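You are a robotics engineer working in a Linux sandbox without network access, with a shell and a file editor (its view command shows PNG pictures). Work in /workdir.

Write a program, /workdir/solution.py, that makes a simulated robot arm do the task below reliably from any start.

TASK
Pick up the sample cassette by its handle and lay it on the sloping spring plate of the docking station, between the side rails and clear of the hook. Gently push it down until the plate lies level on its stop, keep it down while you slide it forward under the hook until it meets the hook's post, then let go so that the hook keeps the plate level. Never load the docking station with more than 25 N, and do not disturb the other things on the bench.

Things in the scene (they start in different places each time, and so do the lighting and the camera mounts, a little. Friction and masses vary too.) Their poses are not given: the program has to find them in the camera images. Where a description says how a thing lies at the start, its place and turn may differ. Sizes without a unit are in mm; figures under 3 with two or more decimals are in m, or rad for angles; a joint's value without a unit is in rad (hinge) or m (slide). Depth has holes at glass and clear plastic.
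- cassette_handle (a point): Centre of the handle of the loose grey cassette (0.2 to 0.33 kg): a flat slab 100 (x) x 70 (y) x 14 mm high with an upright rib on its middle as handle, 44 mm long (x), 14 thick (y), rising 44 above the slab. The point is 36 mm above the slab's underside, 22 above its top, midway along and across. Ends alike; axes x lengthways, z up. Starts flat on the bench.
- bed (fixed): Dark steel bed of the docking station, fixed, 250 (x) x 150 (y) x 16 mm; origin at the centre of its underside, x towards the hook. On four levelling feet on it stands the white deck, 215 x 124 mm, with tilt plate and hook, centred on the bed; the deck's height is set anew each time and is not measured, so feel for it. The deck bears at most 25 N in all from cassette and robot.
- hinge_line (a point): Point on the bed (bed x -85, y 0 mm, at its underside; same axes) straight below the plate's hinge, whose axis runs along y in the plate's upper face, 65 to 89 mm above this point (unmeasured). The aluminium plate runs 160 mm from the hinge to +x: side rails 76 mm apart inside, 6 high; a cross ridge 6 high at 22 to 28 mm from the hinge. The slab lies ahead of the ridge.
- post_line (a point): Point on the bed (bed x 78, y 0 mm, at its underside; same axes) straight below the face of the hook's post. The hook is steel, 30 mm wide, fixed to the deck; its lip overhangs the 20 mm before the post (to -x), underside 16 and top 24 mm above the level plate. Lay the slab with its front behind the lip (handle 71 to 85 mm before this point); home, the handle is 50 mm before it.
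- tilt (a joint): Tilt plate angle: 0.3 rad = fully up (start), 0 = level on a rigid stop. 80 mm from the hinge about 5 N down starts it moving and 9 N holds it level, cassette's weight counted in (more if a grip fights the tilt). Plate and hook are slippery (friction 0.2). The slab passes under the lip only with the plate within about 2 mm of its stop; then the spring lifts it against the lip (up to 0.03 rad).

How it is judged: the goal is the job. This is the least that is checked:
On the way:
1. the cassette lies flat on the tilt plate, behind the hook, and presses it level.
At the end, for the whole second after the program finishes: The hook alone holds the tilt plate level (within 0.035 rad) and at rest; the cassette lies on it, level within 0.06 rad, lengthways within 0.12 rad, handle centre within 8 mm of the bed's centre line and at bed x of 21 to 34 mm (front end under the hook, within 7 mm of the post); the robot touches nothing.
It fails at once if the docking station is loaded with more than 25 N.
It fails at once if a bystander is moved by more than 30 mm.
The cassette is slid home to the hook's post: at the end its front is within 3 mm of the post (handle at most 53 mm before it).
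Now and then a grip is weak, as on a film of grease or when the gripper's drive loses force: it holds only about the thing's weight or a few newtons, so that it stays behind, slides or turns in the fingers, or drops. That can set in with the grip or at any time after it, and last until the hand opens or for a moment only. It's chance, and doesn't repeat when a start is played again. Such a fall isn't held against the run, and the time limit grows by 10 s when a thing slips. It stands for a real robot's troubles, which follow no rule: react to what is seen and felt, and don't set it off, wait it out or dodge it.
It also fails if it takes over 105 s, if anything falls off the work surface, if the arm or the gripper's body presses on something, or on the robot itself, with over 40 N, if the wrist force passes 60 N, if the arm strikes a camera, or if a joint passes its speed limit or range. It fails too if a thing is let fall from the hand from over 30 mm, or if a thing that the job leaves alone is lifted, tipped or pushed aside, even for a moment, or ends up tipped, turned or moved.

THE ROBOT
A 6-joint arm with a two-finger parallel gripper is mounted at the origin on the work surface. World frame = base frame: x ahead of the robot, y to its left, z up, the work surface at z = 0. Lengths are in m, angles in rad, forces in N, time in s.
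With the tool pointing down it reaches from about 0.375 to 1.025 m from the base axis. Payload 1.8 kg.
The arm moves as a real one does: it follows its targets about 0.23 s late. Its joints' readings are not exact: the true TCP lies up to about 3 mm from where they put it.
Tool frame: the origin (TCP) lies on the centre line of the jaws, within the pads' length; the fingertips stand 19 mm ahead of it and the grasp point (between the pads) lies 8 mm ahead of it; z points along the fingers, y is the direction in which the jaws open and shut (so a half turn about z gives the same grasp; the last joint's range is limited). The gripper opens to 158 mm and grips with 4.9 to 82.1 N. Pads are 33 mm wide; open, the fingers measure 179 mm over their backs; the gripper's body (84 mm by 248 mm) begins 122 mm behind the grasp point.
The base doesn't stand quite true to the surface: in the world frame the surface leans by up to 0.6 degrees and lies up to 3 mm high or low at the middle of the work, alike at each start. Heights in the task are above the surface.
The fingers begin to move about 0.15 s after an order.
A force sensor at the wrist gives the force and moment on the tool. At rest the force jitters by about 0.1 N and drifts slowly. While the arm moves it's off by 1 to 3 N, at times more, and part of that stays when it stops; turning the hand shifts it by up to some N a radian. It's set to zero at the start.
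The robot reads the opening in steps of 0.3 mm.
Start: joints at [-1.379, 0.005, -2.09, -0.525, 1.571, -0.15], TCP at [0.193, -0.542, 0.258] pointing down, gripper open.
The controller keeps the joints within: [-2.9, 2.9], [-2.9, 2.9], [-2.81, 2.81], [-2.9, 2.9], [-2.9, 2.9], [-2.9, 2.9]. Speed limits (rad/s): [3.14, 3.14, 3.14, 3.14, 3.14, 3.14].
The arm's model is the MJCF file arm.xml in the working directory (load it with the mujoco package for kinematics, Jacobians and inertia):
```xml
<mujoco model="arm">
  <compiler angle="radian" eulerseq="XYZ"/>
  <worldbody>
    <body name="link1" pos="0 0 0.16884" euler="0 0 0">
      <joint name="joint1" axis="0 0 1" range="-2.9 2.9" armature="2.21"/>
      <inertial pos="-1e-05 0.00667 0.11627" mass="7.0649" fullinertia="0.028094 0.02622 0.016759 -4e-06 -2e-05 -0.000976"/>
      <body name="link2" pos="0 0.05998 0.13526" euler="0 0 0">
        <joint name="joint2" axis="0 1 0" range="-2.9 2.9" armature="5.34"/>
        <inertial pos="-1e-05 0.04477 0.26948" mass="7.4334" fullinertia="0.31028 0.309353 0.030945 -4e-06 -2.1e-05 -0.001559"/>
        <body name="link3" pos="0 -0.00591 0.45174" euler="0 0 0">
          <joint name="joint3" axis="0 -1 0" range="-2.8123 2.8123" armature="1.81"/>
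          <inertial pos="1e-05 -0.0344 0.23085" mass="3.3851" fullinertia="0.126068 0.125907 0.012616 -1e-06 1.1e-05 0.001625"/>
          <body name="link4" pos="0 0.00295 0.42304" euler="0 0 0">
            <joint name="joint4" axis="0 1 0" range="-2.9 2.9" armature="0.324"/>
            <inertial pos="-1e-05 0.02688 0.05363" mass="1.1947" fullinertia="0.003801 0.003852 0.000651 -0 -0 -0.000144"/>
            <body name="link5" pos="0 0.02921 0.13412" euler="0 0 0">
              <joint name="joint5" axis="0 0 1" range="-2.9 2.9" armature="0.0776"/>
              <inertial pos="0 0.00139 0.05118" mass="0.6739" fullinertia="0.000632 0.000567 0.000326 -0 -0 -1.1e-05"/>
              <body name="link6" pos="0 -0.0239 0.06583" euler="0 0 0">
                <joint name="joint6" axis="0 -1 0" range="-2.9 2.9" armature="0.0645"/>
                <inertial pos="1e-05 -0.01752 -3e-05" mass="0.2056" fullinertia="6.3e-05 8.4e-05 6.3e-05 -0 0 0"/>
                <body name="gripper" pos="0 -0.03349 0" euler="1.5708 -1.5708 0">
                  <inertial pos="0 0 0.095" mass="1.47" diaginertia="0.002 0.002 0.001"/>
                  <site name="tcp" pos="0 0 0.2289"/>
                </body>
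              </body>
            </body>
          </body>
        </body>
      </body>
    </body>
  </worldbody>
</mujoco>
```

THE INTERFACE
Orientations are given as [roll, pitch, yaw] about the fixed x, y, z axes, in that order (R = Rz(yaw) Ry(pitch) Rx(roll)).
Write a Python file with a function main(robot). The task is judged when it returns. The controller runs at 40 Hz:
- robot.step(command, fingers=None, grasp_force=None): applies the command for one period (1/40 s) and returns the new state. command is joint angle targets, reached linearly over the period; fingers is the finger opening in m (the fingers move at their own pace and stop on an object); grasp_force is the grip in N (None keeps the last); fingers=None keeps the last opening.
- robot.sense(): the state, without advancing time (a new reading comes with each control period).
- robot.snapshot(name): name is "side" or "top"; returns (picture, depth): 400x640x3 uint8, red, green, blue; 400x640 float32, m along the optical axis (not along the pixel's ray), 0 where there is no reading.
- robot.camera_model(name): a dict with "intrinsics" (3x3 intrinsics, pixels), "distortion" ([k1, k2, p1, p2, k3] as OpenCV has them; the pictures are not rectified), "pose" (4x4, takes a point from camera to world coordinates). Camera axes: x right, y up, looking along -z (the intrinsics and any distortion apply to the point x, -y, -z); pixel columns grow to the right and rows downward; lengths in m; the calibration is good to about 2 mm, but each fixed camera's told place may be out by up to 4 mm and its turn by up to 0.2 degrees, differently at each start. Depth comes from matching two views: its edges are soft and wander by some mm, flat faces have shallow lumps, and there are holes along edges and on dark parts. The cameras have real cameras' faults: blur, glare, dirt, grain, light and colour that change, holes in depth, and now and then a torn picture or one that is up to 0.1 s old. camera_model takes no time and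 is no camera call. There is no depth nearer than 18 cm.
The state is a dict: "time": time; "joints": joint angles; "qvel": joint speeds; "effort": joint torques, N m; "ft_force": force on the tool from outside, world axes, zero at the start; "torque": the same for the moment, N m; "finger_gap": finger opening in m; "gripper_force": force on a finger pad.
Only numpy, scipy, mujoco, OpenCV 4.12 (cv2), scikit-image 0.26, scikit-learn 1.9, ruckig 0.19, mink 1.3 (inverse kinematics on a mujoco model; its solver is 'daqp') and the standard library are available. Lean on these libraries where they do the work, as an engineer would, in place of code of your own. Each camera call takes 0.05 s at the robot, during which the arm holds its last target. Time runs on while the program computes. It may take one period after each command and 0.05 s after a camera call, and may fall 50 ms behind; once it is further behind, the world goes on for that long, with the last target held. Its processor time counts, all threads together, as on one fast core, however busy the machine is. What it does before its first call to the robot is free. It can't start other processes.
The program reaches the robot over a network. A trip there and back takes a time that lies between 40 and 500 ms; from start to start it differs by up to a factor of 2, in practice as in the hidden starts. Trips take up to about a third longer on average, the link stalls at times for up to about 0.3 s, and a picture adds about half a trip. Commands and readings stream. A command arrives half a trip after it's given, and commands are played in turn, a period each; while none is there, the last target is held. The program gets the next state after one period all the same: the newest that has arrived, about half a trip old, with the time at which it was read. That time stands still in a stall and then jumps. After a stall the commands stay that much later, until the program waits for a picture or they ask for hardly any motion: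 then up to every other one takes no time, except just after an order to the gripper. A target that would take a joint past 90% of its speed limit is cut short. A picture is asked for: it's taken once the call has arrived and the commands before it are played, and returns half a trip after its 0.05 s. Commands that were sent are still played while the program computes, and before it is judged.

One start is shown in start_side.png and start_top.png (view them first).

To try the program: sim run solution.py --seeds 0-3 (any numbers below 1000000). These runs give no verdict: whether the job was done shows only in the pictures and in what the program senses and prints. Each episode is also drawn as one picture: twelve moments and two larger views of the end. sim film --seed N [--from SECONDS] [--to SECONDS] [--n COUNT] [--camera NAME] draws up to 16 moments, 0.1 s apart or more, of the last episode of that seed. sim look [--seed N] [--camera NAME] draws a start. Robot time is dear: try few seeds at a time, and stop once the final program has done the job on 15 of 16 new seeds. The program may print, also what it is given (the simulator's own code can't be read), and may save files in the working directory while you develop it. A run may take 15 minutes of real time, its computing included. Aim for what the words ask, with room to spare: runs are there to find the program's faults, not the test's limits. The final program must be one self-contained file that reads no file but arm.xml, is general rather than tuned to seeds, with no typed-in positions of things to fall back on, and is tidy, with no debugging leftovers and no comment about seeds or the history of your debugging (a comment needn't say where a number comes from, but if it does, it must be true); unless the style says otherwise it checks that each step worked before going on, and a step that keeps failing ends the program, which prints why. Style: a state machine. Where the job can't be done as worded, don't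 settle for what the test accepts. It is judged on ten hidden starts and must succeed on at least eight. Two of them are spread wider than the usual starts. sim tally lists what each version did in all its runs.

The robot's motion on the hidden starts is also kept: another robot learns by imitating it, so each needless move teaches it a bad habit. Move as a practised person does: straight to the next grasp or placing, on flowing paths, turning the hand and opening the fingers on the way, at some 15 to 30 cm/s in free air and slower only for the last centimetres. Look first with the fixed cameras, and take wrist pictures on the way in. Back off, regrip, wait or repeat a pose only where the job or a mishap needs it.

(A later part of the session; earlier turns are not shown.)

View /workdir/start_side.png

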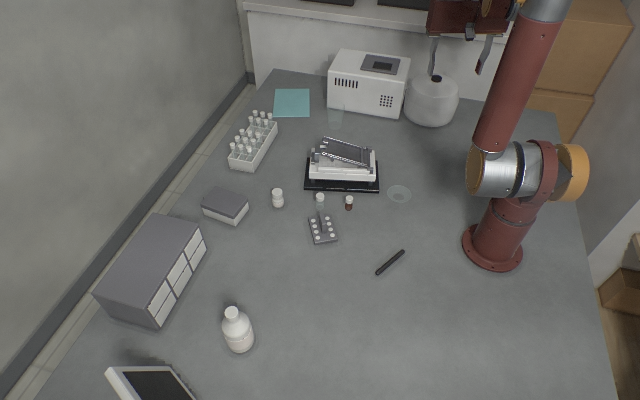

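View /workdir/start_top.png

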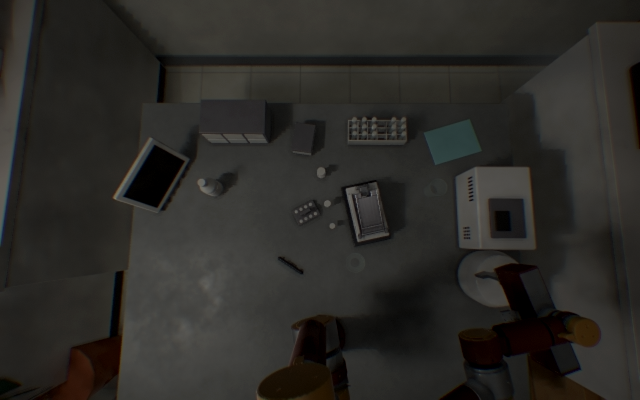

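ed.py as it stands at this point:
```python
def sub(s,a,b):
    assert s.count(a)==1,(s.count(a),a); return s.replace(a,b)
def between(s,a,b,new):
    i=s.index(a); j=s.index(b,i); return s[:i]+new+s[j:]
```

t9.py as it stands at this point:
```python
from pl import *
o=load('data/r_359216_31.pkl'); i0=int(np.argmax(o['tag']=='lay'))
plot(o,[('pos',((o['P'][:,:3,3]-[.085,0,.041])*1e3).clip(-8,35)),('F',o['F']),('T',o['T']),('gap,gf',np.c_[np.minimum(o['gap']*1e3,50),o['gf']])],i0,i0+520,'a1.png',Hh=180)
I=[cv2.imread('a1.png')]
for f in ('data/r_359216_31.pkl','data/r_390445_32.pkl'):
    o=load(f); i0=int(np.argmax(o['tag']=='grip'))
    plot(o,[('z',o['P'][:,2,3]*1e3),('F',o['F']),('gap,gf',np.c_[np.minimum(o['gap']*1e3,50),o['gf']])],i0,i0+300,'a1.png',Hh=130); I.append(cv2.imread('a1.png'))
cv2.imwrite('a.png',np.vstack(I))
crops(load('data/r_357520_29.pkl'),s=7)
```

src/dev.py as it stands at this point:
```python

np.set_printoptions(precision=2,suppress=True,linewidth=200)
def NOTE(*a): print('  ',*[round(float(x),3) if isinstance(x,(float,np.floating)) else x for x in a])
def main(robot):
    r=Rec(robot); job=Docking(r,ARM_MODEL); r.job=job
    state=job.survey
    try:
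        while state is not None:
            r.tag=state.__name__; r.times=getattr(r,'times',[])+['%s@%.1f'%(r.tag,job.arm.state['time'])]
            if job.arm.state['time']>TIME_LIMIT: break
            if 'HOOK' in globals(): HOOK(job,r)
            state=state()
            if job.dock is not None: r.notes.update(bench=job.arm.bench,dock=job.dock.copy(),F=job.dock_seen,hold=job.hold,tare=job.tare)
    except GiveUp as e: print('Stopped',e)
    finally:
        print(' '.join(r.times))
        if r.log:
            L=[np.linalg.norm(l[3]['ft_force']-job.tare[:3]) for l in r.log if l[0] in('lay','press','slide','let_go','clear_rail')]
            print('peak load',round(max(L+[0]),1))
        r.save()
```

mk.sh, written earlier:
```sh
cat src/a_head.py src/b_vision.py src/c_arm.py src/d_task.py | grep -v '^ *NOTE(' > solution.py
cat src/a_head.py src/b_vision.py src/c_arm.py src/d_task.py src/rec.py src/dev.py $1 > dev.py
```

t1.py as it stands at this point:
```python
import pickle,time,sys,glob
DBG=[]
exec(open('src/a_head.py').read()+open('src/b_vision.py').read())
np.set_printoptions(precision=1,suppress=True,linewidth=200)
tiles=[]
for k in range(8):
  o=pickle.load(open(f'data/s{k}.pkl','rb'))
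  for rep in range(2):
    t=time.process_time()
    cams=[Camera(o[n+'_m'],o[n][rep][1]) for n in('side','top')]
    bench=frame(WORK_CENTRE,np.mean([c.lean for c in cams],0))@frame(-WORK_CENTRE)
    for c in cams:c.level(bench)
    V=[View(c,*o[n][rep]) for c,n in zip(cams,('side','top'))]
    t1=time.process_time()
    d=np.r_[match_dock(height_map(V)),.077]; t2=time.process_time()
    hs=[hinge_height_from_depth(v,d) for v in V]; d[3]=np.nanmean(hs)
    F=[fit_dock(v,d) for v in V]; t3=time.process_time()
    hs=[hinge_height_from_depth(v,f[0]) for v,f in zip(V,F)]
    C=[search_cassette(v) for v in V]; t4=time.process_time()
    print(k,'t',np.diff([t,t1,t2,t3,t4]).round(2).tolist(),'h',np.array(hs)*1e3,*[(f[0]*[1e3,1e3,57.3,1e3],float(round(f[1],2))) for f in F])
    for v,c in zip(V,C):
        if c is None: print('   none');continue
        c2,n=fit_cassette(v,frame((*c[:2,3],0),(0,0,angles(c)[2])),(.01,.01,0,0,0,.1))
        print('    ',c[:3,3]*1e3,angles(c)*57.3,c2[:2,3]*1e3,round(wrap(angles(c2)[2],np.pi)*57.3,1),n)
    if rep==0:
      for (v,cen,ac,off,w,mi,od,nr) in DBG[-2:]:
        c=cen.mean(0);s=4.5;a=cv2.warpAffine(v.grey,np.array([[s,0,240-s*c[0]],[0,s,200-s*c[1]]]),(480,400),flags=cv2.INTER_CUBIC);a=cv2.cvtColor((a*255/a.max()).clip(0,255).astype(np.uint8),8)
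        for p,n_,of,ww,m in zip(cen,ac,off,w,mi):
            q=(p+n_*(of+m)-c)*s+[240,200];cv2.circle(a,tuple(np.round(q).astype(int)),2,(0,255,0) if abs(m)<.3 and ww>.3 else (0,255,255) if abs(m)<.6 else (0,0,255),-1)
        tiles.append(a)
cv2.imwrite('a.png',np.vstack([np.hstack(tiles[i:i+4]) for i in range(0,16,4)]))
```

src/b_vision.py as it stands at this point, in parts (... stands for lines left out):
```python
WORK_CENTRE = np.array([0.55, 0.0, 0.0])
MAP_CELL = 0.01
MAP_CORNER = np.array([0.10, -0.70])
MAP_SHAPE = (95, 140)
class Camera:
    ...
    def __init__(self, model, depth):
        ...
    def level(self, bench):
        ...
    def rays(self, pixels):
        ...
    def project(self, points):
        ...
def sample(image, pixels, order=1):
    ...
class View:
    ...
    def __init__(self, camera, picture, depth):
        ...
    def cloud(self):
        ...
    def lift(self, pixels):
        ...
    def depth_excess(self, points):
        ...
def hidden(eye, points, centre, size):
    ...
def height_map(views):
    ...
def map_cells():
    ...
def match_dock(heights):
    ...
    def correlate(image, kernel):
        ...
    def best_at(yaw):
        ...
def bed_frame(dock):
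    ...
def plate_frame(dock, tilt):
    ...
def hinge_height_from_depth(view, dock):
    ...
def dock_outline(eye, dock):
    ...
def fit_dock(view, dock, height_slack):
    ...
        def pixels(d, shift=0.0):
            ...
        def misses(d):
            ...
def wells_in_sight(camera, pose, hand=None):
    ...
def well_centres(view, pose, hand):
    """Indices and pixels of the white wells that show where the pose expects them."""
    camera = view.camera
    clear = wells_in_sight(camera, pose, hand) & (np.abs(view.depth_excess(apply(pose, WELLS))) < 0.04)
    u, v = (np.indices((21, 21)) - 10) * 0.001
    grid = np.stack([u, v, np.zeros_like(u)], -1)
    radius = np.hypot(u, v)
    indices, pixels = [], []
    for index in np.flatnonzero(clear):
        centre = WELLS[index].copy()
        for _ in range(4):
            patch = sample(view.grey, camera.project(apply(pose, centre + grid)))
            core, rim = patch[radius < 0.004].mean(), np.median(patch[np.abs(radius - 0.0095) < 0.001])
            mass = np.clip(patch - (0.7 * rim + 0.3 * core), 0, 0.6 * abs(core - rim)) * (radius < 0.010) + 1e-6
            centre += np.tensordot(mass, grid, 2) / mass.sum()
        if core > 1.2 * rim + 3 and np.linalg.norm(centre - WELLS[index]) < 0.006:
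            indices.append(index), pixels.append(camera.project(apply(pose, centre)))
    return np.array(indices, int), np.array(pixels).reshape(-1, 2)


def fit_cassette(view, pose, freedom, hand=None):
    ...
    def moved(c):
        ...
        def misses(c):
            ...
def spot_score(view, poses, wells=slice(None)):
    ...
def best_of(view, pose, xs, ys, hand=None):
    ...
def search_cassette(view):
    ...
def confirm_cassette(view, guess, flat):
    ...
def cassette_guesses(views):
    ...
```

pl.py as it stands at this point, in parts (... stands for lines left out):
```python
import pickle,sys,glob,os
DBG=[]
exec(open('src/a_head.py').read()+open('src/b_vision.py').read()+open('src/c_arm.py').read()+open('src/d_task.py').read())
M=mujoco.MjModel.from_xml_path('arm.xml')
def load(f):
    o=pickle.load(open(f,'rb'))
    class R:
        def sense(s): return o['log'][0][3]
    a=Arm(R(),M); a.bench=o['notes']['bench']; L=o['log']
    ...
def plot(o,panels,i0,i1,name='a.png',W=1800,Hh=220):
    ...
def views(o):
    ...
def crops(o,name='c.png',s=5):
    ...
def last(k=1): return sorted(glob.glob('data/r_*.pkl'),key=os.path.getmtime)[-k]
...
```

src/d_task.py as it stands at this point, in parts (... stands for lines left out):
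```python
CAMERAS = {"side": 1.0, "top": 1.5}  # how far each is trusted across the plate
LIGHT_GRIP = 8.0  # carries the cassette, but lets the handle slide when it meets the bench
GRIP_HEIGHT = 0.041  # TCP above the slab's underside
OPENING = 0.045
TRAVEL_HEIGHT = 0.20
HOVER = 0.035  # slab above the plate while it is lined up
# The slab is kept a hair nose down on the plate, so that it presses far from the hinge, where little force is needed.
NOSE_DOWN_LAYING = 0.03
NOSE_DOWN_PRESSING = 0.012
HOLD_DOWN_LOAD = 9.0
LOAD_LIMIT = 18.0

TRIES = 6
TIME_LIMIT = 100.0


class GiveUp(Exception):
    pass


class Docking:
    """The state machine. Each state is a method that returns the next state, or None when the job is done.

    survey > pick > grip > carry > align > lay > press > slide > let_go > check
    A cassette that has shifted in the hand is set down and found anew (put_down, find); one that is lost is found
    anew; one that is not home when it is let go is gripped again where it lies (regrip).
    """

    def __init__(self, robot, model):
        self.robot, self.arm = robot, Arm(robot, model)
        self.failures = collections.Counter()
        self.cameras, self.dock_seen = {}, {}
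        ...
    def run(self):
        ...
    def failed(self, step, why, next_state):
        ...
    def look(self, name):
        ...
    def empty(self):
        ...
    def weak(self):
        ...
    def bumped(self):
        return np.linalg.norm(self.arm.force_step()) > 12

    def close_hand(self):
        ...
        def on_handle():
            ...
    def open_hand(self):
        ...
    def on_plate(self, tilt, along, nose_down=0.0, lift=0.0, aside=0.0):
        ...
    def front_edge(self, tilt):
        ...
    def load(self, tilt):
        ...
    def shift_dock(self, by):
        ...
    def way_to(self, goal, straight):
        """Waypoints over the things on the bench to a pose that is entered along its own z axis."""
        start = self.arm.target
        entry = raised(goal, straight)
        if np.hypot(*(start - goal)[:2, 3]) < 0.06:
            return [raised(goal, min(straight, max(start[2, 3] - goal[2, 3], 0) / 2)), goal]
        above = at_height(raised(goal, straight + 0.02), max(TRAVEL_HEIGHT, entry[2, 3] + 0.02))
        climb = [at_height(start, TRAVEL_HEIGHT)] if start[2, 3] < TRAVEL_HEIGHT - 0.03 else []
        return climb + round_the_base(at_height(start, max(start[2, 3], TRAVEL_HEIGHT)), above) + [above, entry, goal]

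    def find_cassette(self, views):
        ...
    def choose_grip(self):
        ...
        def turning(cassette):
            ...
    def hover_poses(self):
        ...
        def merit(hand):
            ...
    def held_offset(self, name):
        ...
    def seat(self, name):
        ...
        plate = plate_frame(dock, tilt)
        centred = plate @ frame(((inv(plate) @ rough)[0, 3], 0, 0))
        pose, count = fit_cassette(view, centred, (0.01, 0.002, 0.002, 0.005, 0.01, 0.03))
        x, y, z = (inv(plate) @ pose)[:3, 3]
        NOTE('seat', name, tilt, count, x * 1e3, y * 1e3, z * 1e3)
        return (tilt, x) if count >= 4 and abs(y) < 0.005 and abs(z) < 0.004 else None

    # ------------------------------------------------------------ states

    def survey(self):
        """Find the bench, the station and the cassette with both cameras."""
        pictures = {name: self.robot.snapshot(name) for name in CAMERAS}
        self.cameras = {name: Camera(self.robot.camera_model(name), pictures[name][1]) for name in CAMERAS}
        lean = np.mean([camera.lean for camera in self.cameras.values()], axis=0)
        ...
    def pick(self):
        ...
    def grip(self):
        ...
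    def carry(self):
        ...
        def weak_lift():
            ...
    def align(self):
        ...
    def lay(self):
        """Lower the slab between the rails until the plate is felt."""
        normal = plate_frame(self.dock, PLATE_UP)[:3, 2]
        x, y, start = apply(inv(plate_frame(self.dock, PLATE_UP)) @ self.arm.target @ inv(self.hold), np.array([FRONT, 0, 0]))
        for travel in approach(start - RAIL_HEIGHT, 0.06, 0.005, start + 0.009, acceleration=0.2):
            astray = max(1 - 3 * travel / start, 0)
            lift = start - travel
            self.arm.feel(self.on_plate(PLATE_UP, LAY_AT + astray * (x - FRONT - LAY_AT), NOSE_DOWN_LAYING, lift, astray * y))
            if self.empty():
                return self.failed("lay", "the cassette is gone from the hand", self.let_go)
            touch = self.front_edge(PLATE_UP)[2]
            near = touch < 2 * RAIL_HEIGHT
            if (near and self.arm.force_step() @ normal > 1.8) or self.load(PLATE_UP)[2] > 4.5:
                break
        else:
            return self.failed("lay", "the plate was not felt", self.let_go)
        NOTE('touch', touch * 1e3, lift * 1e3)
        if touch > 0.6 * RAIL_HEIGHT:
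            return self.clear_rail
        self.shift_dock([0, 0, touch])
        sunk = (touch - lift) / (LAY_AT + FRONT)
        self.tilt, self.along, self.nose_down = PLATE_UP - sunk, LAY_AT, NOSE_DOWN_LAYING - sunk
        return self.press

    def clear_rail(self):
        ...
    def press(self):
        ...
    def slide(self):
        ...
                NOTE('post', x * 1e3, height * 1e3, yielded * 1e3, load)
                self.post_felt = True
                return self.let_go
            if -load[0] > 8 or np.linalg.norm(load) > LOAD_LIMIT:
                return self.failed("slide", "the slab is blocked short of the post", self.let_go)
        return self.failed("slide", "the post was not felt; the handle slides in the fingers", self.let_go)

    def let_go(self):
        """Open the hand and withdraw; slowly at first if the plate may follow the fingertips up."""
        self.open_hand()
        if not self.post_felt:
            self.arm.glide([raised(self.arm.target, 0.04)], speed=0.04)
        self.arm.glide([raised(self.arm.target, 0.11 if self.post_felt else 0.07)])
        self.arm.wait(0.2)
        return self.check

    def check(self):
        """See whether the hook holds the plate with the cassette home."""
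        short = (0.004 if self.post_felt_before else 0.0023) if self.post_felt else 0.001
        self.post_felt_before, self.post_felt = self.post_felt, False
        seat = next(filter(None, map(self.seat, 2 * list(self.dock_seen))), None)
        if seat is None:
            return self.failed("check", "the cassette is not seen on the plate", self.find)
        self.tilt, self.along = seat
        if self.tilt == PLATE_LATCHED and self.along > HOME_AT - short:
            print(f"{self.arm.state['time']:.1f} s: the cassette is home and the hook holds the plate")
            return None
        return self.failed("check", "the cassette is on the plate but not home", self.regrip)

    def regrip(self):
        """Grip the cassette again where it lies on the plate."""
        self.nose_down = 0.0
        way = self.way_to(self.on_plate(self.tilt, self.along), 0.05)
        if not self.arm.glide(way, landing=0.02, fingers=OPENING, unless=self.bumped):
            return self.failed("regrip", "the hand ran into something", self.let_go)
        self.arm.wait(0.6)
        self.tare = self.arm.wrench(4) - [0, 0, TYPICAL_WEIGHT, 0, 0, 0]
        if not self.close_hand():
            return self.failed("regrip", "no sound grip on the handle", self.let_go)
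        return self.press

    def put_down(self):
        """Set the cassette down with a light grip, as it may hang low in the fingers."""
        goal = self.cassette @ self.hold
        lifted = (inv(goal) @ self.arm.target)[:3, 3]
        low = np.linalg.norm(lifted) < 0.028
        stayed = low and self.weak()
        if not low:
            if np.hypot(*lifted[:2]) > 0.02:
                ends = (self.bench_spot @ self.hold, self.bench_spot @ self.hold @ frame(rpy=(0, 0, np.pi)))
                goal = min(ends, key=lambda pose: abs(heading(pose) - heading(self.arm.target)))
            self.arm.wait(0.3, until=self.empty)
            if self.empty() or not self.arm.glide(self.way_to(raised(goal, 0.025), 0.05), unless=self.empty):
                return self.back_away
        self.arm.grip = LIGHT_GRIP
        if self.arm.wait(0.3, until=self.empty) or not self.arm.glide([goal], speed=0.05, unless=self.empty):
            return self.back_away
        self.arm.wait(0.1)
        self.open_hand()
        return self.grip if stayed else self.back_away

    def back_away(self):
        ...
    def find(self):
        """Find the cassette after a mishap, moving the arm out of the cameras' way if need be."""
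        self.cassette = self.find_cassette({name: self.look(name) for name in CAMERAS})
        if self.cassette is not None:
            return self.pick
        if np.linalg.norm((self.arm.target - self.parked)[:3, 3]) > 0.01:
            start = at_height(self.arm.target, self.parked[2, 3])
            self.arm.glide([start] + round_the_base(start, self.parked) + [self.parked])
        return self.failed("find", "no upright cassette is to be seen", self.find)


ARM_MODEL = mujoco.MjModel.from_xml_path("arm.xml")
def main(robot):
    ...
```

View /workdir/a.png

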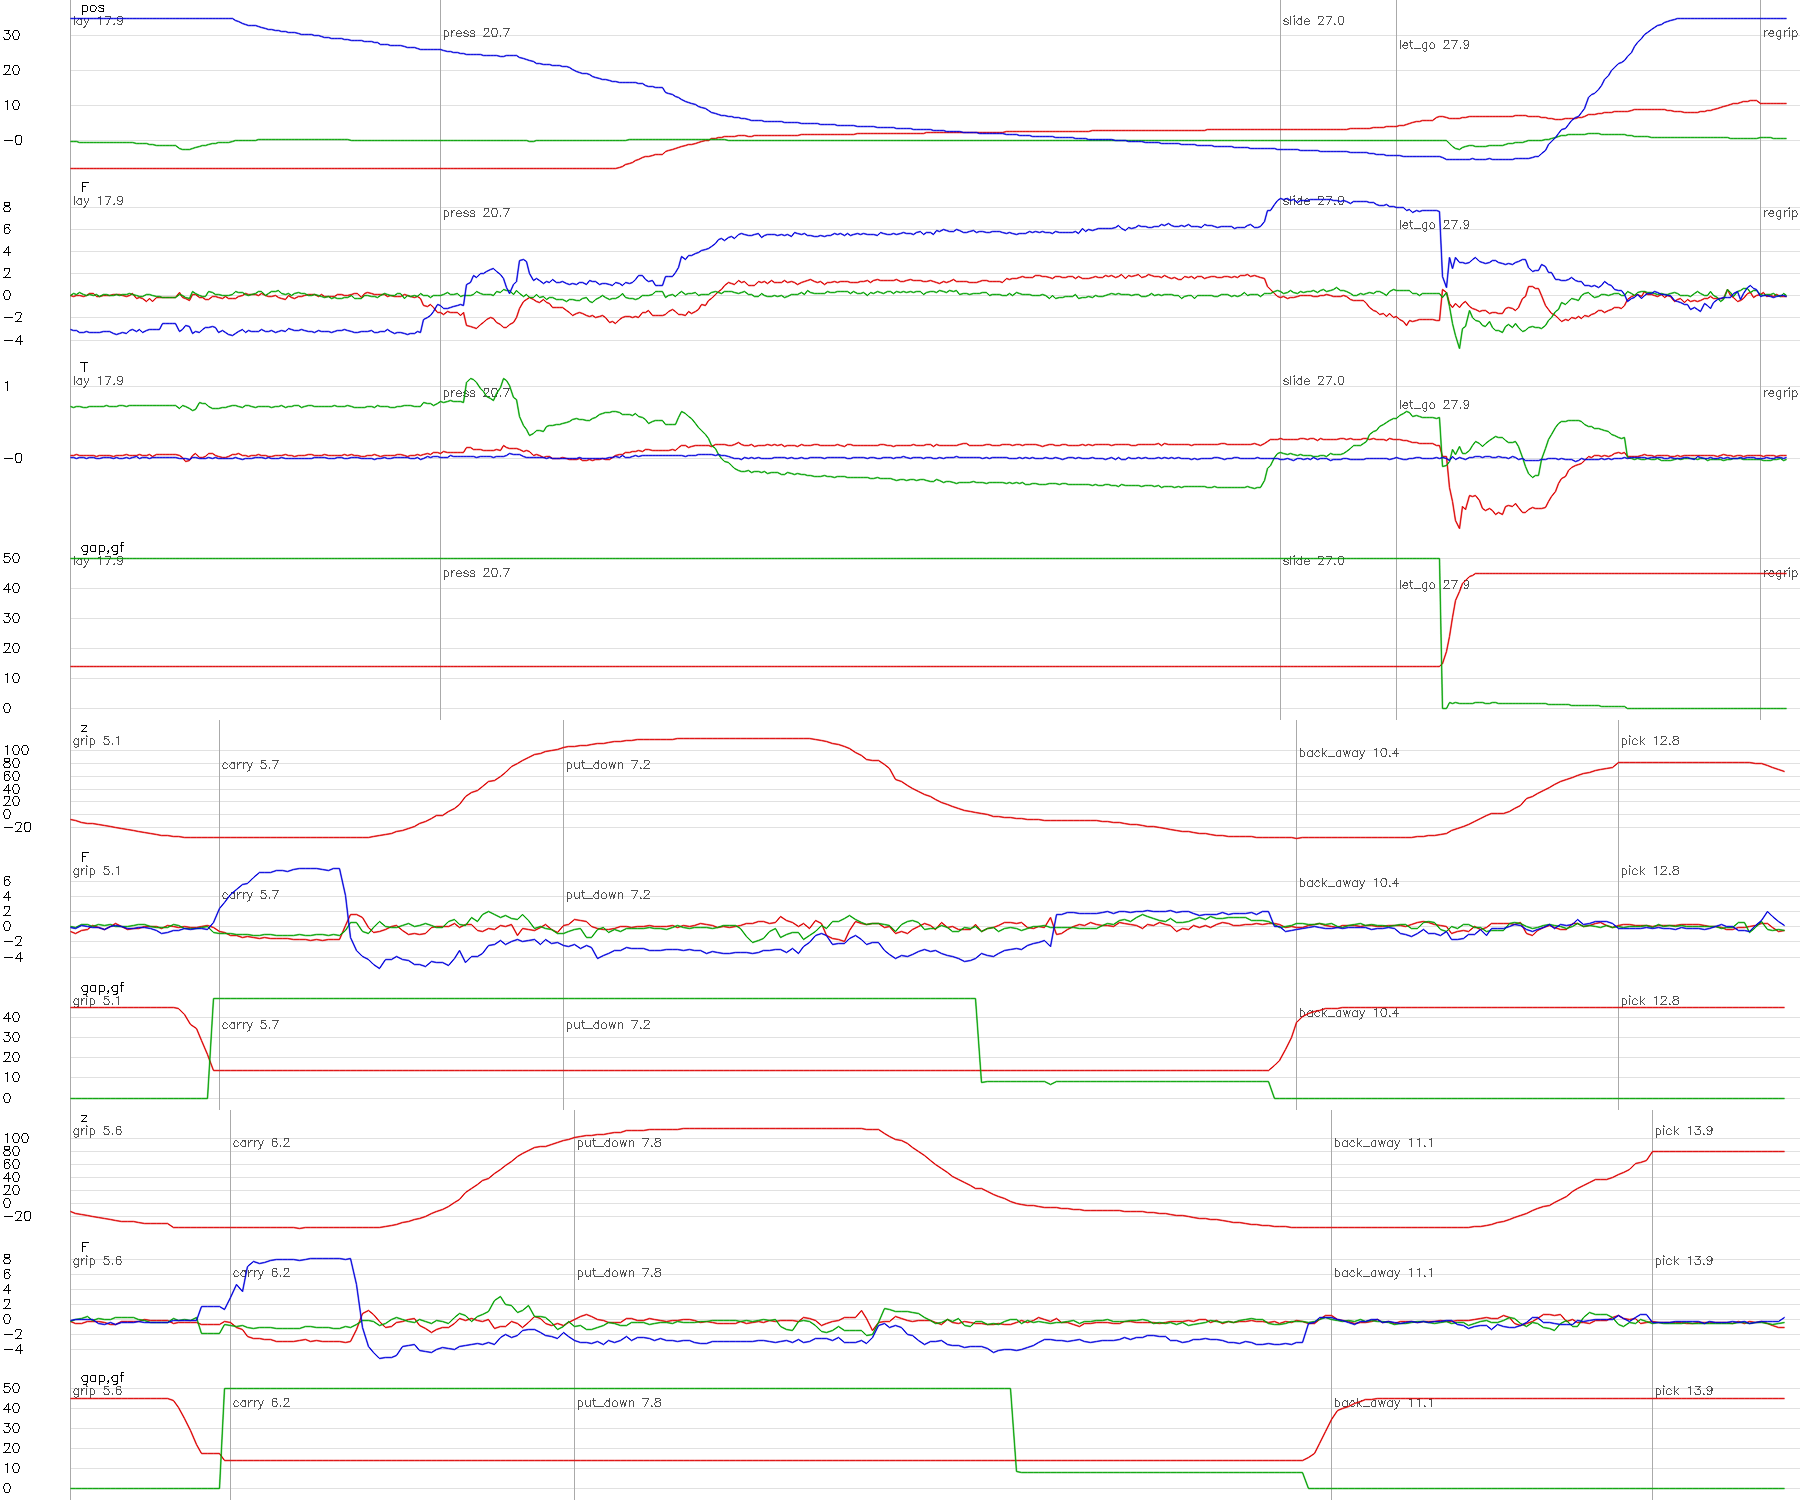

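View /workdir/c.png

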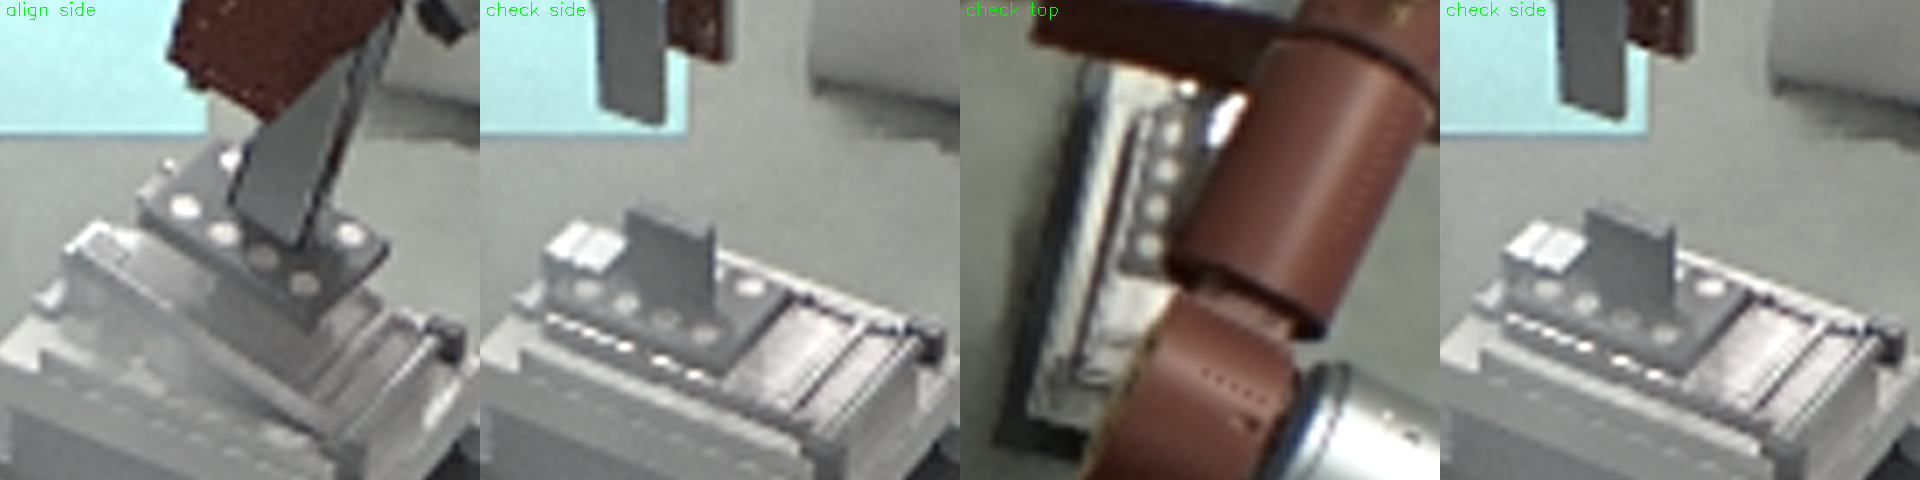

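```bash
cd /workdir; python - <<'E'
from ed import *
s=open('src/b_vision.py').read()
s=sub(s,"core > 1.2 * rim + 3","core > 1.1 * rim + 2")
open('src/b_vision.py','w').write(s)
s=open('src/d_task.py').read()
s=sub(s,"return np.linalg.norm(self.arm.force_step()) > 12","return np.linalg.norm(self.arm.wrench()[:3]) > 18")
s=sub(s,"map(self.seat, 2 * list(self.dock_seen))","map(self.seat, sorted(2 * list(self.dock_seen)))")
open('src/d_task.py','w').write(s)
E
cat > src/hook_fault.py <<'E'
_step=Rec.step
def _fstep(s,q,fingers=None,grasp_force=None):
    tag,at,gap,dur=FAULT
    s.n=getattr(s,'n',0)+(s.tag==tag or getattr(s,'n',0)>0)
    if fingers is not None: s.want=fingers
    if s.n>=at and not getattr(s,'over',False):
        if s.n==at: print('   FAULT at',s.job.arm.state['time'])
        if s.want>0 or s.n>=at+dur: s.over=True; s.until=s.n+25; fingers=s.want
        else: fingers=gap
    st=_step(s,q,fingers,grasp_force)
    if s.n>=at and s.n<getattr(s,'until',1e9) and s.want==0 and st['finger_gap']>.013: st=dict(st,gripper_force=50.)
    return st
Rec.step=_fstep
E
i=0; for F in "('carry',62,.018,8)" "('carry',70,.0143,3)" "('slide',2,.0146,9999)" "('slide',85,.0146,9999)" "('lay',2,.018,8)"; do i=$((i+1)); (echo "FAULT=$F"; cat src/hook_fault.py) > src/h.py; sh mk.sh src/h.py; cp dev.py f$i.py; echo "== $F"; sim run f$i.py --seeds $((17+i)) | grep -v drawn; done
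```

```text
== ('carry',62,.018,8)
seed 18: ran (33.32 s, 0.48 s of it while the program computed)
  peaks (forces smoothed over 0.04 s; joint_speed as a share of its limit): {'wrist_N': 14.23, 'joint_speed': 0.35}
  printed:
       dock [ 538.8   165.61 6075.01   83.38] [ 537.96  160.4  6073.9    83.38] 0.98 0.982 79.747
       pick [ 487.96 -232.25    0.  ] [0.   0.   0.25] 0.041
       FAULT at 6.675
    7.8 s, carry: the cassette is gone from the hand
       pick [502.67  25.42   0.  ] [0.   0.   0.15] 0.041
       held side 2 [-0.67  1.84] 0.0 -4.842
       held top 2 [-0.8   3.93] 0.0 -2.37
       touch -1.415 -4.655
       stop -0.391 5.021 [-1.47 -1.36  8.11]
       post 112.977 -0.327 [0.   0.   1.36] [-4.74 -1.25 11.28]
       seat side 0.014 5 112.152 2.165 -2.213
    31.9 s: the cassette is home and the hook holds the plate
    survey@0.0 pick@0.0 grip@4.4 carry@5.2 back_away@7.8 find@9.6 pick@10.4 grip@12.6 carry@13.3 align@15.4 lay@16.5 press@19.5 slide@23.7 let_go@29.7 check@31.4
    peak load 16.1
    saved data/r_371138_33.pkl
1 run
== ('carry',70,.0143,3)
seed 19: ran (25.32 s, 0.35 s of it while the program computed)
  peaks (forces smoothed over 0.04 s; joint_speed as a share of its limit): {'wrist_N': 12.21, 'joint_speed': 0.25}
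  printed:
       dock [ 442.2   264.24 6065.98   76.13] [ 441.94  261.89 6064.21   76.13] 0.854 1.0 74.395
       pick [ 466.52 -257.29    0.  ] [ 0.    0.   -1.29] 0.041
       FAULT at 6.2833
       held top 3 [4.46 2.02] 0.0 3.081
       touch 2.798 -0.03
       stop 0.164 5.473 [-0.98 -1.41  8.24]
       post 114.102 -0.337 [0.   0.   1.15] [-3.33 -1.41 11.18]
       seat side 0.014 5 112.768 2.828 -0.487
    23.9 s: the cassette is home and the hook holds the plate
    survey@0.0 pick@0.0 grip@3.9 carry@4.6 align@8.1 lay@8.7 press@10.8 slide@14.8 let_go@21.8 check@23.6
    peak load 15.1
    saved data/r_383234_34.pkl
1 run
== ('slide',2,.0146,9999)
seed 20: ran (37.88 s, 0.38 s of it while the program computed)
  peaks (forces smoothed over 0.04 s; joint_speed as a share of its limit): {'wrist_N': 13.29, 'joint_speed': 0.44}
  printed:
       dock [492.95 170.78  14.1   72.16] [493.79 171.67  10.39  72.16] 0.896 0.966 70.431
       pick [ 667.53 -245.81    0.  ] [0.   0.   0.14] 0.041
       held top 2 [ 0.33 -2.56] 0.0 -3.06
       touch 1.926 -0.905
       stop -4.059 8.92 [ 0.41 -1.01 11.8 ]
       FAULT at 17.4667
    17.9 s, slide: the post was not felt; the handle slides in the fingers
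       seat side 0.3 5 77.53 2.38 -1.089
    21.0 s, check: the cassette is on the plate but not home
       stop -1.107 5.196 [-1.31  0.27  8.64]
       post 113.59 -0.316 [0.   0.   1.03] [-3.25 -0.82 11.18]
       seat side 0.014 5 111.937 1.268 -0.265
    36.5 s: the cassette is home and the hook holds the plate
    survey@0.0 pick@0.0 grip@4.5 carry@5.1 align@8.2 lay@8.8 press@11.1 slide@17.4 let_go@17.9 check@20.6 regrip@21.0 press@23.5 slide@28.2 let_go@34.4 check@36.1
    peak load 21.8
    saved data/r_383519_35.pkl
1 run
== ('slide',85,.0146,9999)
seed 21: ran (31.98 s, 0.38 s of it while the program computed)
  peaks (forces smoothed over 0.04 s; joint_speed as a share of its limit): {'wrist_N': 14.57, 'joint_speed': 0.45}
  printed:
       dock [ 525.8  -143.71 6078.37   80.83] [ 529.16 -146.4  6076.98   80.83] 0.939 1.0 79.083
       pick [569.59 208.8    0.  ] [ 0.    0.   -1.58] 0.041
       held side 5 [4.78 6.04] -0.019 1.002
       touch 0.816 -2.53
       stop 1.043 5.318 [-1.2   0.31  8.83]
       FAULT at 18.2333
    18.7 s, slide: the post was not felt; the handle slides in the fingers
       seat side 0.014 5 102.319 -0.575 0.096
    21.9 s, check: the cassette is on the plate but not home
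       stop -0.031 2.6 [-1.91  0.4   8.01]
       post 111.64 -0.291 [0.  0.  0.4] [-4.13  0.04 11.82]
       seat side 0.014 5 111.66 -0.975 -0.139
    30.6 s: the cassette is home and the hook holds the plate
    survey@0.0 pick@0.0 grip@5.5 carry@6.1 align@9.2 lay@9.7 press@12.5 slide@16.1 let_go@18.7 check@21.6 regrip@21.9 press@24.5 slide@26.2 let_go@28.3 check@30.1
    peak load 17.1
    saved data/r_383196_36.pkl
1 run
== ('lay',2,.018,8)
seed 22: ran (40.03 s, 0.69 s of it while the program computed)
  peaks (forces smoothed over 0.04 s; joint_speed as a share of its limit): {'wrist_N': 17.15, 'joint_speed': 0.36}
  printed:
       dock [548.37 276.17  77.73  67.01] [546.5  275.58  73.12  67.02] 0.938 0.852 66.406
       pick [ 584.1  -199.94    0.  ] [0.   0.   1.12] 0.041
    6.5 s, carry: the grip went weak or was knocked
       pick [ 587.61 -199.55    0.  ] [0.  0.  1.1] 0.041
       held side 3 [-3.3  -0.94] 0.001 0.189
       held top 2 [-2.2   0.25] 0.0 -0.104
       FAULT at 18.2583
       touch 17.625 6.085
       rail 17.345 -0.001
    19.9 s, lay: the cassette has slid down in the hand
       seat side 0.3 6 77.441 1.521 -0.282
    23.1 s, check: the cassette is on the plate but not home
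       stop -1.342 5.074 [-0.74 -1.33  8.07]
       post 113.688 -0.293 [0.   0.   0.98] [-3.35  0.15 10.69]
       seat side 0.014 5 112.309 2.867 -1.262
    38.6 s: the cassette is home and the hook holds the plate
    survey@0.0 pick@0.0 grip@4.7 carry@5.7 put_down@6.5 back_away@8.0 find@9.4 pick@10.7 grip@12.1 carry@12.7 align@16.0 lay@18.2 clear_rail@19.1 let_go@19.9 check@22.6 regrip@23.1 press@25.6 slide@30.4 let_go@36.6 check@38.2
    peak load 19.9
    saved data/r_357207_37.pkl
1 run
```

```bash
cd /workdir; cat > t9.py <<'E'
from pl import *
I=[]
for f,t,n in (('data/r_383519_35.pkl','lay',800),('data/r_357207_37.pkl','grip',700)):
    o=load(f); i0=int(np.argmax(o['tag']==t))
    plot(o,[('pos',((o['P'][:,:3,3]-[.085,0,.041])*1e3).clip(-8,55) if t=='lay' else o['P'][:,2,3]*1e3),('F',o['F']),('T',o['T']),('gap,gf',np.c_[np.minimum(o['gap']*1e3,50),o['gf']])],i0,i0+n,'a1.png',Hh=170); I.append(cv2.imread('a1.png')); print(o['notes']['tare'])
cv2.imwrite('a.png',np.vstack(I))
E
python t9.py; sim tally
```

View /workdir/a.png

```text
[-0.35853079 -0.28934688 -3.13357448  0.04184018  0.5397463  -0.0085975 ]
[-4.24025924e-01  9.85383946e-02 -2.60685641e+00 -2.79923069e-04
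  5.31412873e-01 -5.80478683e-03]
versions 1-2: 8 runs
version 3, e1.py: 1 runs, on seeds 2; peak wrist force 6 N, highest fall 0 mm, largest shift of a thing to be left alone 0 mm
version 4, e1.py: 1 runs, on seeds 1; peak wrist force 11 N, highest fall 0 mm, largest shift of a thing to be left alone 0 mm
version 5, e1.py: 1 runs, on seeds 1; peak wrist force 24 N, highest fall 0 mm, largest shift of a thing to be left alone 0 mm
version 6, dev.py: 2 runs, on seeds 1-2; peak wrist force 14 N, highest fall 0 mm, largest shift of a thing to be left alone 0 mm
version 7, dev.py: 6 runs, on seeds 0,3-7; peak wrist force 14 N, highest fall 0 mm, largest shift of a thing to be left alone 0 mm
version 8, dev.py: 6 runs, on seeds 8-13; peak wrist force 49 N, highest fall 0 mm, largest shift of a thing to be left alone 0 mm
version 9, dev.py: 6 runs, on seeds 11-12,14-17; peak wrist force 15 N, highest fall 0 mm, largest shift of a thing to be left alone 0 mm
version 10, f1.py: 1 runs, on seeds 18; peak wrist force 14 N, highest fall 86 mm, largest shift of a thing to be left alone 91 mm
version 11, f2.py: 1 runs, on seeds 19; peak wrist force 12 N, highest fall 0 mm, largest shift of a thing to be left alone 0 mm
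version 12, f3.py: 1 runs, on seeds 20; peak wrist force 13 N, highest fall 0 mm, largest shift of a thing to be left alone 0 mm
version 13, f4.py: 1 runs, on seeds 21; peak wrist force 15 N, highest fall 0 mm, largest shift of a thing to be left alone 0 mm
version 14, f5.py: 1 runs, on seeds 22; peak wrist force 17 N, highest fall 12 mm, largest shift of a thing to be left alone 0 mm
The program as it stands hasn't run.
```

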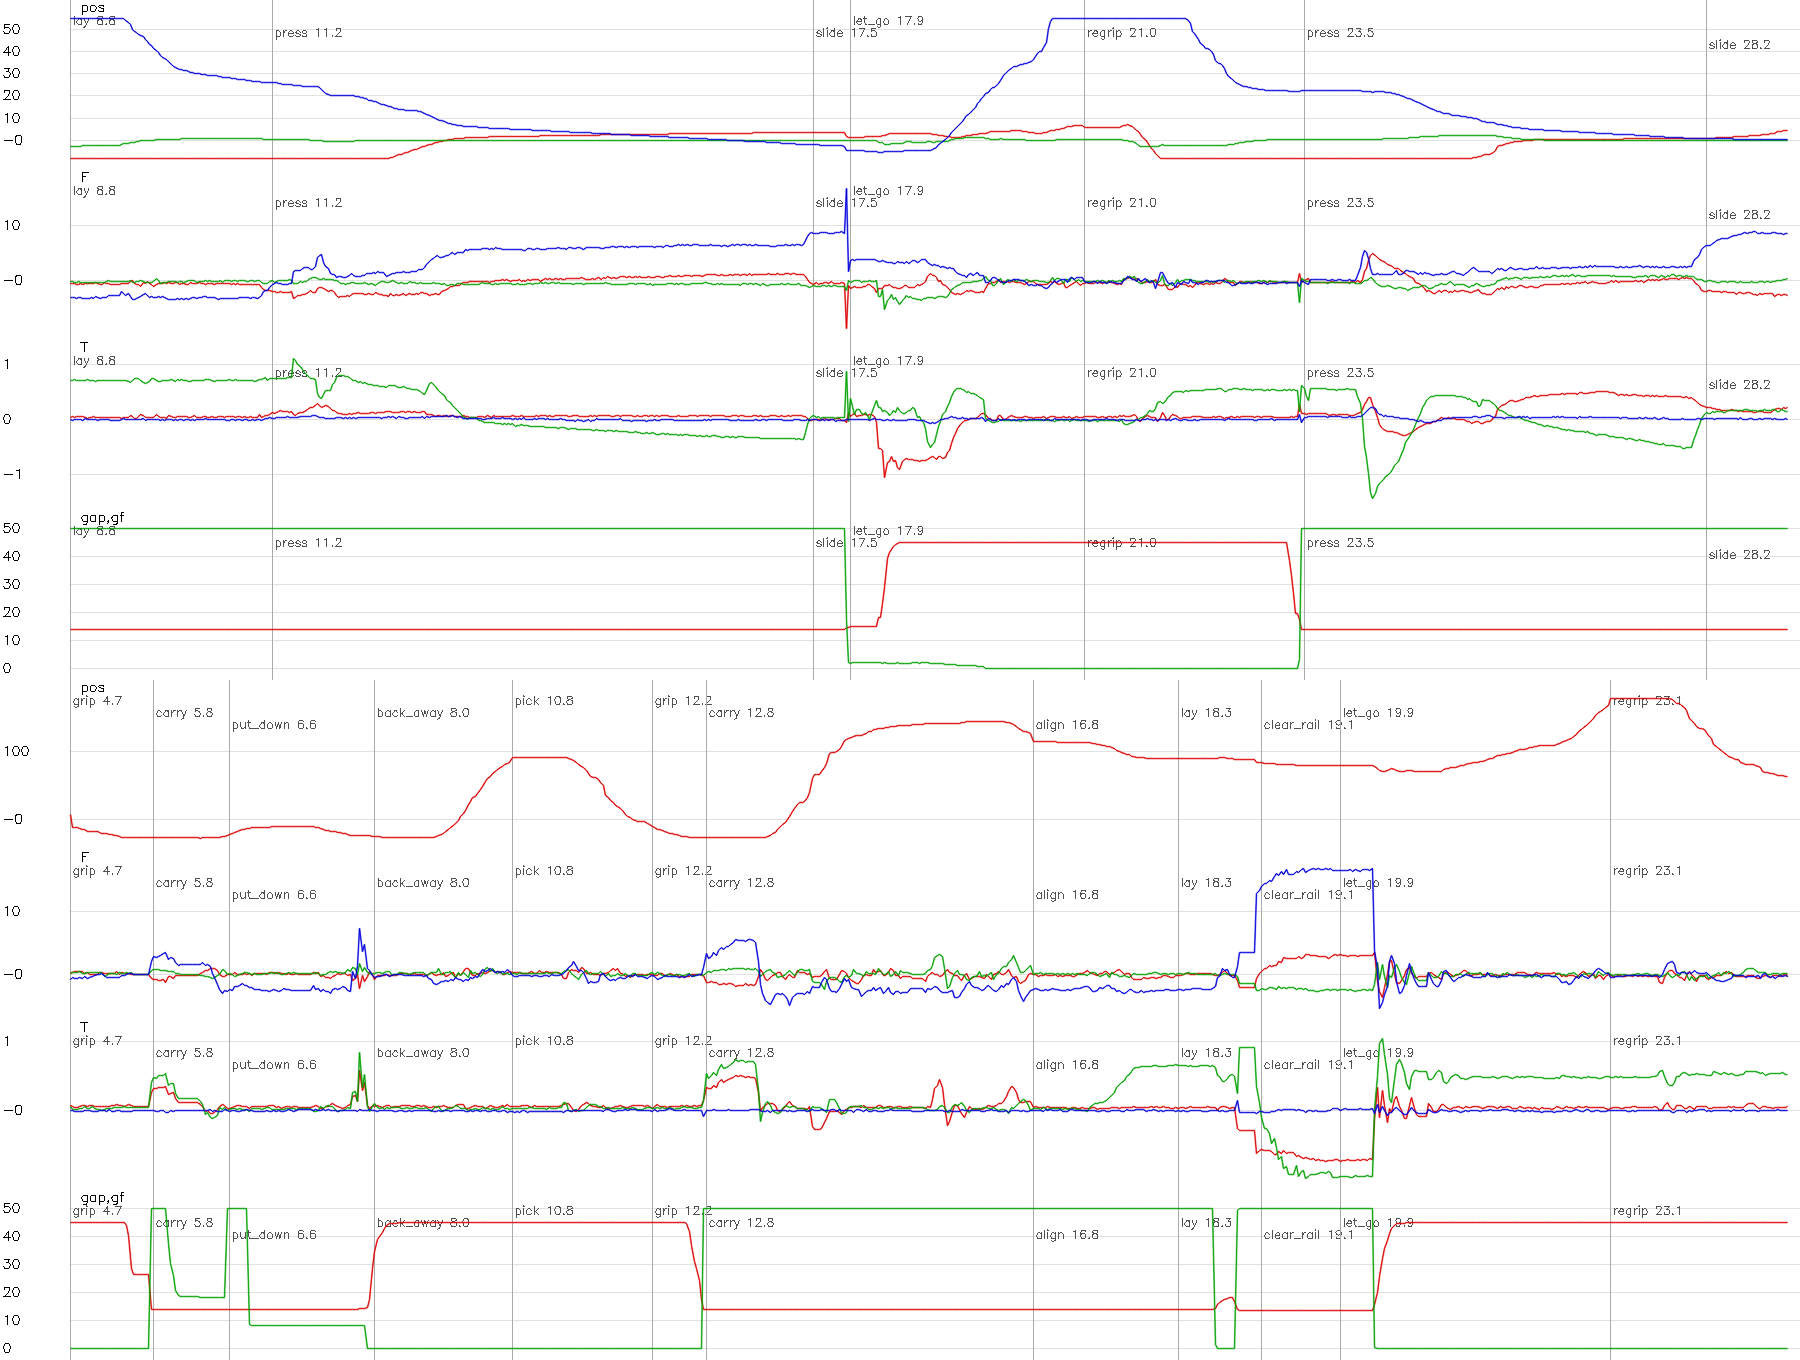

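```bash
cd /workdir; python - <<'E'
from ed import *
s=open('src/a_head.py').read()
s=sub(s,"HOME_AT =","LIP_AT = 0.093  # handle when the slab's front reaches the lip\nHOME_AT =")
open('src/a_head.py','w').write(s)
s=open('src/d_task.py').read()
s=sub(s,"TIME_LIMIT = 100.0","TIME_LIMIT = 105.0")
s=sub(s,'''            return [raised(goal, min(straight, max(start[2, 3] - goal[2, 3], 0) / 2)), goal]
''','''            drop = np.clip(start[2, 3] - goal[2, 3], 0, straight + 0.04)
            return [raised(goal, 0.9 * drop), raised(goal, 0.45 * drop), goal]
''')
s=sub(s,'''        if touch > 0.6 * RAIL_HEIGHT:
            return self.clear_rail
''','''        if touch > 0.6 * RAIL_HEIGHT:
            if touch - lift > 0.004:
                self.arm.glide([raised(self.arm.target, touch - lift - 0.004)])
            return self.clear_rail
''')
i=s.index("    def press"); j=s.index("    def let_go")
s=s[:i]+s[i:j].replace('", self.let_go)','", self.ease_up)')+'''    def ease_up(self):
        """Unless the slab may be under the lip, swing back up with the plate so that it does not snap up."""
        if self.front_edge(0)[0] - FRONT < LIP_AT - 0.004:
            self.arm.glide([self.on_plate(tilt, LAY_AT, NOSE_DOWN_LAYING) for tilt in (PLATE_UP / 2, PLATE_UP)], speed=0.05)
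            self.arm.wait(0.1)
        return self.let_go

'''+s[j:]
s=between(s,"    def check","    def regrip",'''    def check(self):
        """See whether the hook holds the plate with the cassette home."""
        seat = next(filter(None, map(self.seat, sorted(2 * list(self.dock_seen)))), None)
        if seat is None:
            return self.failed("check", "the cassette is not seen on the plate", self.find)
        return self.judge(*seat)

''')
s=sub(s,"    # ------------------------------------------------------------ states",'''    def judge(self, tilt, along):
        """The state that follows on seeing the cassette on the plate. Sight counts for less once the post was felt."""
        may_seem_short = (0.004 if self.post_felt_before else 0.0023) if self.post_felt else 0.001
        self.post_felt_before, self.post_felt = self.post_felt, False
        self.tilt, self.along = tilt, along
        if tilt == PLATE_LATCHED and along > HOME_AT - may_seem_short:
            print(f"{self.arm.state['time']:.1f} s: the cassette is home and the hook holds the plate")
            return None
        return self.failed("check", "the cassette is on the plate but not home", self.regrip)

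    # ------------------------------------------------------------ states''')
s=sub(s,'''        if self.cassette is not None:
            return self.pick
''','''        if self.cassette is not None:
            latched = plate_frame(np.mean(list(self.dock_seen.values()), axis=0), PLATE_LATCHED)
            x, y, z = (inv(latched) @ self.cassette)[:3, 3]
            if RIDGE_AT < x < HOME_AT + 0.01 and abs(y) < 0.01 and abs(z) < 0.01:
                return self.judge(PLATE_LATCHED, x)
            self.post_felt = False
            return self.pick
''')
s=sub(s,"        stayed = low and self.weak()\n","")
s=sub(s,"        return self.grip if stayed else self.back_away","        # Barely lifted, it is still between the fingers; a grip that keeps failing is renewed after a fresh look.\n        return self.grip if low and self.failures[\"carry\"] <= 2 else self.back_away")
s=sub(s,"one that is not home when it is let go is gripped again where it lies (regrip).","one that slips on the plate or is not home is let go (ease_up) and gripped again where it lies (regrip).")
open('src/d_task.py','w').write(s)
E
i=0; for F in "('press',70,.0146,9999)" "('carry',45,.0146,5)"; do i=$((i+1)); (echo "FAULT=$F"; cat src/hook_fault.py) > src/h.py; sh mk.sh src/h.py; cp dev.py f$i.py; echo "== $F"; sim run f$i.py --seeds $((22+i)) | grep -v drawn; done; sh mk.sh; sim run dev.py --seeds 25-28
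```

```text
== ('press',70,.0146,9999)
seed 23: ran (47.26 s, 0.43 s of it while the program computed)
  peaks (forces smoothed over 0.04 s; joint_speed as a share of its limit): {'wrist_N': 12.48, 'joint_speed': 0.2}
  printed:
       dock [ 631.02  -57.5  6093.41   73.97] [ 628.31  -62.71 6089.85   73.96] 0.9 0.857 73.821
       pick [610.6  222.07   0.  ] [ 0.    0.   -0.08] 0.041
       held side 4 [ 2.87 -1.19] -0.014 -3.775
       touch -0.134 -3.405
       FAULT at 14.3083
    18.5 s, press: the stop was not felt; the handle slides in the fingers
       seat side 0.3 5 78.159 2.684 -1.455
    23.4 s, check: the cassette is on the plate but not home
    26.1 s, press: the grip is weak
       seat side 0.3 5 78.568 1.395 -1.708
    30.4 s, check: the cassette is on the plate but not home
       stop -0.008 4.793 [-1.34 -0.47  8.32]
       post 113.791 -0.282 [0.   0.   1.22] [-3.66  0.04 10.88]
       seat side 0.014 5 112.717 2.009 -0.989
    45.8 s: the cassette is home and the hook holds the plate
    survey@0.0 pick@1.4 grip@6.1 carry@6.6 align@9.2 lay@9.7 press@12.6 ease_up@18.5 let_go@20.2 check@23.0 regrip@23.4 press@25.9 ease_up@26.1 let_go@27.2 check@30.0 regrip@30.4 press@33.0 slide@37.0 let_go@43.6 check@45.4
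    peak load 15.1
    saved data/r_373767_38.pkl
1 run
== ('carry',45,.0146,5)
seed 24: ran (32.69 s, 0.51 s of it while the program computed)
  peaks (forces smoothed over 0.04 s; joint_speed as a share of its limit): {'wrist_N': 14.81, 'joint_speed': 0.29}
  printed:
       dock [499.91 154.81   5.    75.22] [497.6  158.81   3.51  75.22] 1.0 0.967 71.921
       pick [481.8  -97.82   0.  ] [ 0.    0.   -1.44] 0.041
       FAULT at 6.1
    7.1 s, carry: the cassette is gone from the hand
       pick [488.05  -3.59   0.  ] [ 0.    0.   -0.59] 0.041
       held side 4 [ 1.94 -0.53] -0.017 0.066
       held top 2 [1.73 1.22] 0.0 0.803
       touch -0.269 -3.28
       stop 0.174 4.975 [-1.14 -0.78  8.46]
       post 113.239 -0.307 [0.  0.  1.9] [-4.32 -0.06 11.32]
       seat side 0.014 5 112.584 1.145 -3.215
    31.2 s: the cassette is home and the hook holds the plate
    survey@0.0 pick@0.0 grip@4.4 carry@5.0 back_away@7.1 find@8.9 pick@9.7 grip@11.9 carry@12.4 align@14.7 lay@15.7 press@18.5 slide@22.5 let_go@29.0 check@30.8
    peak load 16.9
    saved data/r_374222_39.pkl
1 run
seed 25: ran (25.76 s, 0.34 s of it while the program computed)
  peaks (forces smoothed over 0.04 s; joint_speed as a share of its limit): {'wrist_N': 13.55, 'joint_speed': 0.32}
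  printed:
       dock [ 487.   -214.73  -66.27   86.94] [ 487.66 -216.1   -67.2    86.94] 0.9 0.942 84.659
       pick [446.8   63.63   0.  ] [ 0.    0.   -0.33] 0.041
       held side 5 [0.21 0.8 ] -0.003 -6.277
       held top 2 [1.54 1.82] 0.0 0.363
       touch -0.208 -3.155
       stop -0.092 4.903 [-0.91  1.62  8.14]
       post 112.856 -0.259 [0.   0.   1.45] [-4.29 -0.47 11.04]
       seat side 0.014 5 111.978 -1.46 0.016
    24.4 s: the cassette is home and the hook holds the plate
    survey@0.0 pick@0.0 grip@5.0 carry@5.6 align@8.1 lay@9.1 press@11.9 slide@15.9 let_go@22.2 check@23.9
    peak load 15.8
    saved data/r_359316_41.pkl
seed 26: ran (27.24 s, 0.34 s of it while the program computed)
  peaks (forces smoothed over 0.04 s; joint_speed as a share of its limit): {'wrist_N': 12.39, 'joint_speed': 0.45}
  printed:
       dock [ 623.74 -163.99  113.51   72.87] [ 618.48 -166.99  103.92   72.87] 1.0 0.982 72.668
       pick [629.02 242.64   0.  ] [ 0.    0.   -1.96] 0.041
       held side 5 [2.25 3.4 ] -0.015 1.645
       touch 6.479 2.97
    12.6 s, lay: a touch turned out to be none
       touch 0.782 -1.832
       stop 0.18 5.274 [-1.07  1.35  8.13]
       post 113.479 -0.309 [0.   0.   1.02] [-3.85  0.8  11.27]
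       seat side 0.014 5 111.475 -1.261 0.409
    25.8 s: the cassette is home and the hook holds the plate
    survey@0.0 pick@0.0 grip@5.6 carry@6.2 align@9.7 lay@10.2 clear_rail@11.8 lay@12.6 press@13.6 slide@17.4 let_go@23.8 check@25.5
    peak load 15.0
    saved data/r_389531_42.pkl
seed 27: ran (29.58 s, 0.38 s of it while the program computed)
  peaks (forces smoothed over 0.04 s; joint_speed as a share of its limit): {'wrist_N': 10.1, 'joint_speed': 0.36}
  printed:
       dock [615.36 162.23 -90.89  70.1 ] [620.16 163.11 -87.79  70.1 ] 0.98 1.0 67.103
       pick [ 685.97 -175.61    0.  ] [0.  0.  0.9] 0.041
       held side 4 [-3.75  4.17] -0.04 8.268
       touch 10.749 4.834
       rail 2.697 0.016
    14.4 s, lay: the slab came down on a rail
       touch 11.17 4.556
       rail 11.893 -0.026
    17.7 s, lay: the slab came down on a rail
       touch 11.507 4.681
    19.7 s, lay: a touch turned out to be none
       touch 6.206 2.534
       rail 4.411 0.029
    22.8 s, lay: the slab came down on a rail
       touch 11.234 4.556
       rail 11.963 -0.03
    26.0 s, lay: the slab came down on a rail
       touch 11.216 4.681
       rail 1.521 0.009
    Stopped lay keeps failing: the cassette has slid down in the hand
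    survey@0.0 pick@0.0 grip@5.3 carry@5.9 align@8.9 lay@11.2 clear_rail@12.5 lay@14.4 clear_rail@15.7 lay@17.7 clear_rail@18.9 lay@19.7 clear_rail@20.7 lay@22.8 clear_rail@24.0 lay@26.0 clear_rail@27.2
    peak load 12.6
    saved data/r_359868_43.pkl
seed 28: ran (25.91 s, 0.33 s of it while the program computed)
  peaks (forces smoothed over 0.04 s; joint_speed as a share of its limit): {'wrist_N': 12.88, 'joint_speed': 0.27}
  printed:
       dock [ 620.    -60.59 6047.52   85.4 ] [ 621.07  -63.77 6052.67   85.4 ] 0.9 0.962 83.257
       pick [590.1  265.21   0.  ] [ 0.    0.   -0.64] 0.041
       held side 4 [3.06 3.2 ] -0.025 -0.472
       touch -0.92 -4.03
       stop 0.714 5.136 [-1.56 -0.69  8.18]
       post 113.862 -0.318 [0.   0.   0.87] [-3.84  0.01 10.93]
       seat side 0.014 5 113.565 1.445 -1.966
    24.5 s: the cassette is home and the hook holds the plate
    survey@0.0 pick@0.0 grip@5.8 carry@6.4 align@9.1 lay@9.7 press@12.6 slide@16.3 let_go@22.3 check@24.1
    peak load 16.1
    saved data/r_383940_40.pkl
seed 25 drawn, picture: /workdir/pics/film_42_25.png
seed 26 drawn, picture: /workdir/pics/film_42_26.png
seed 27 drawn, picture: /workdir/pics/film_42_27.png
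seed 28 drawn, picture: /workdir/pics/film_42_28.png
4 run
```

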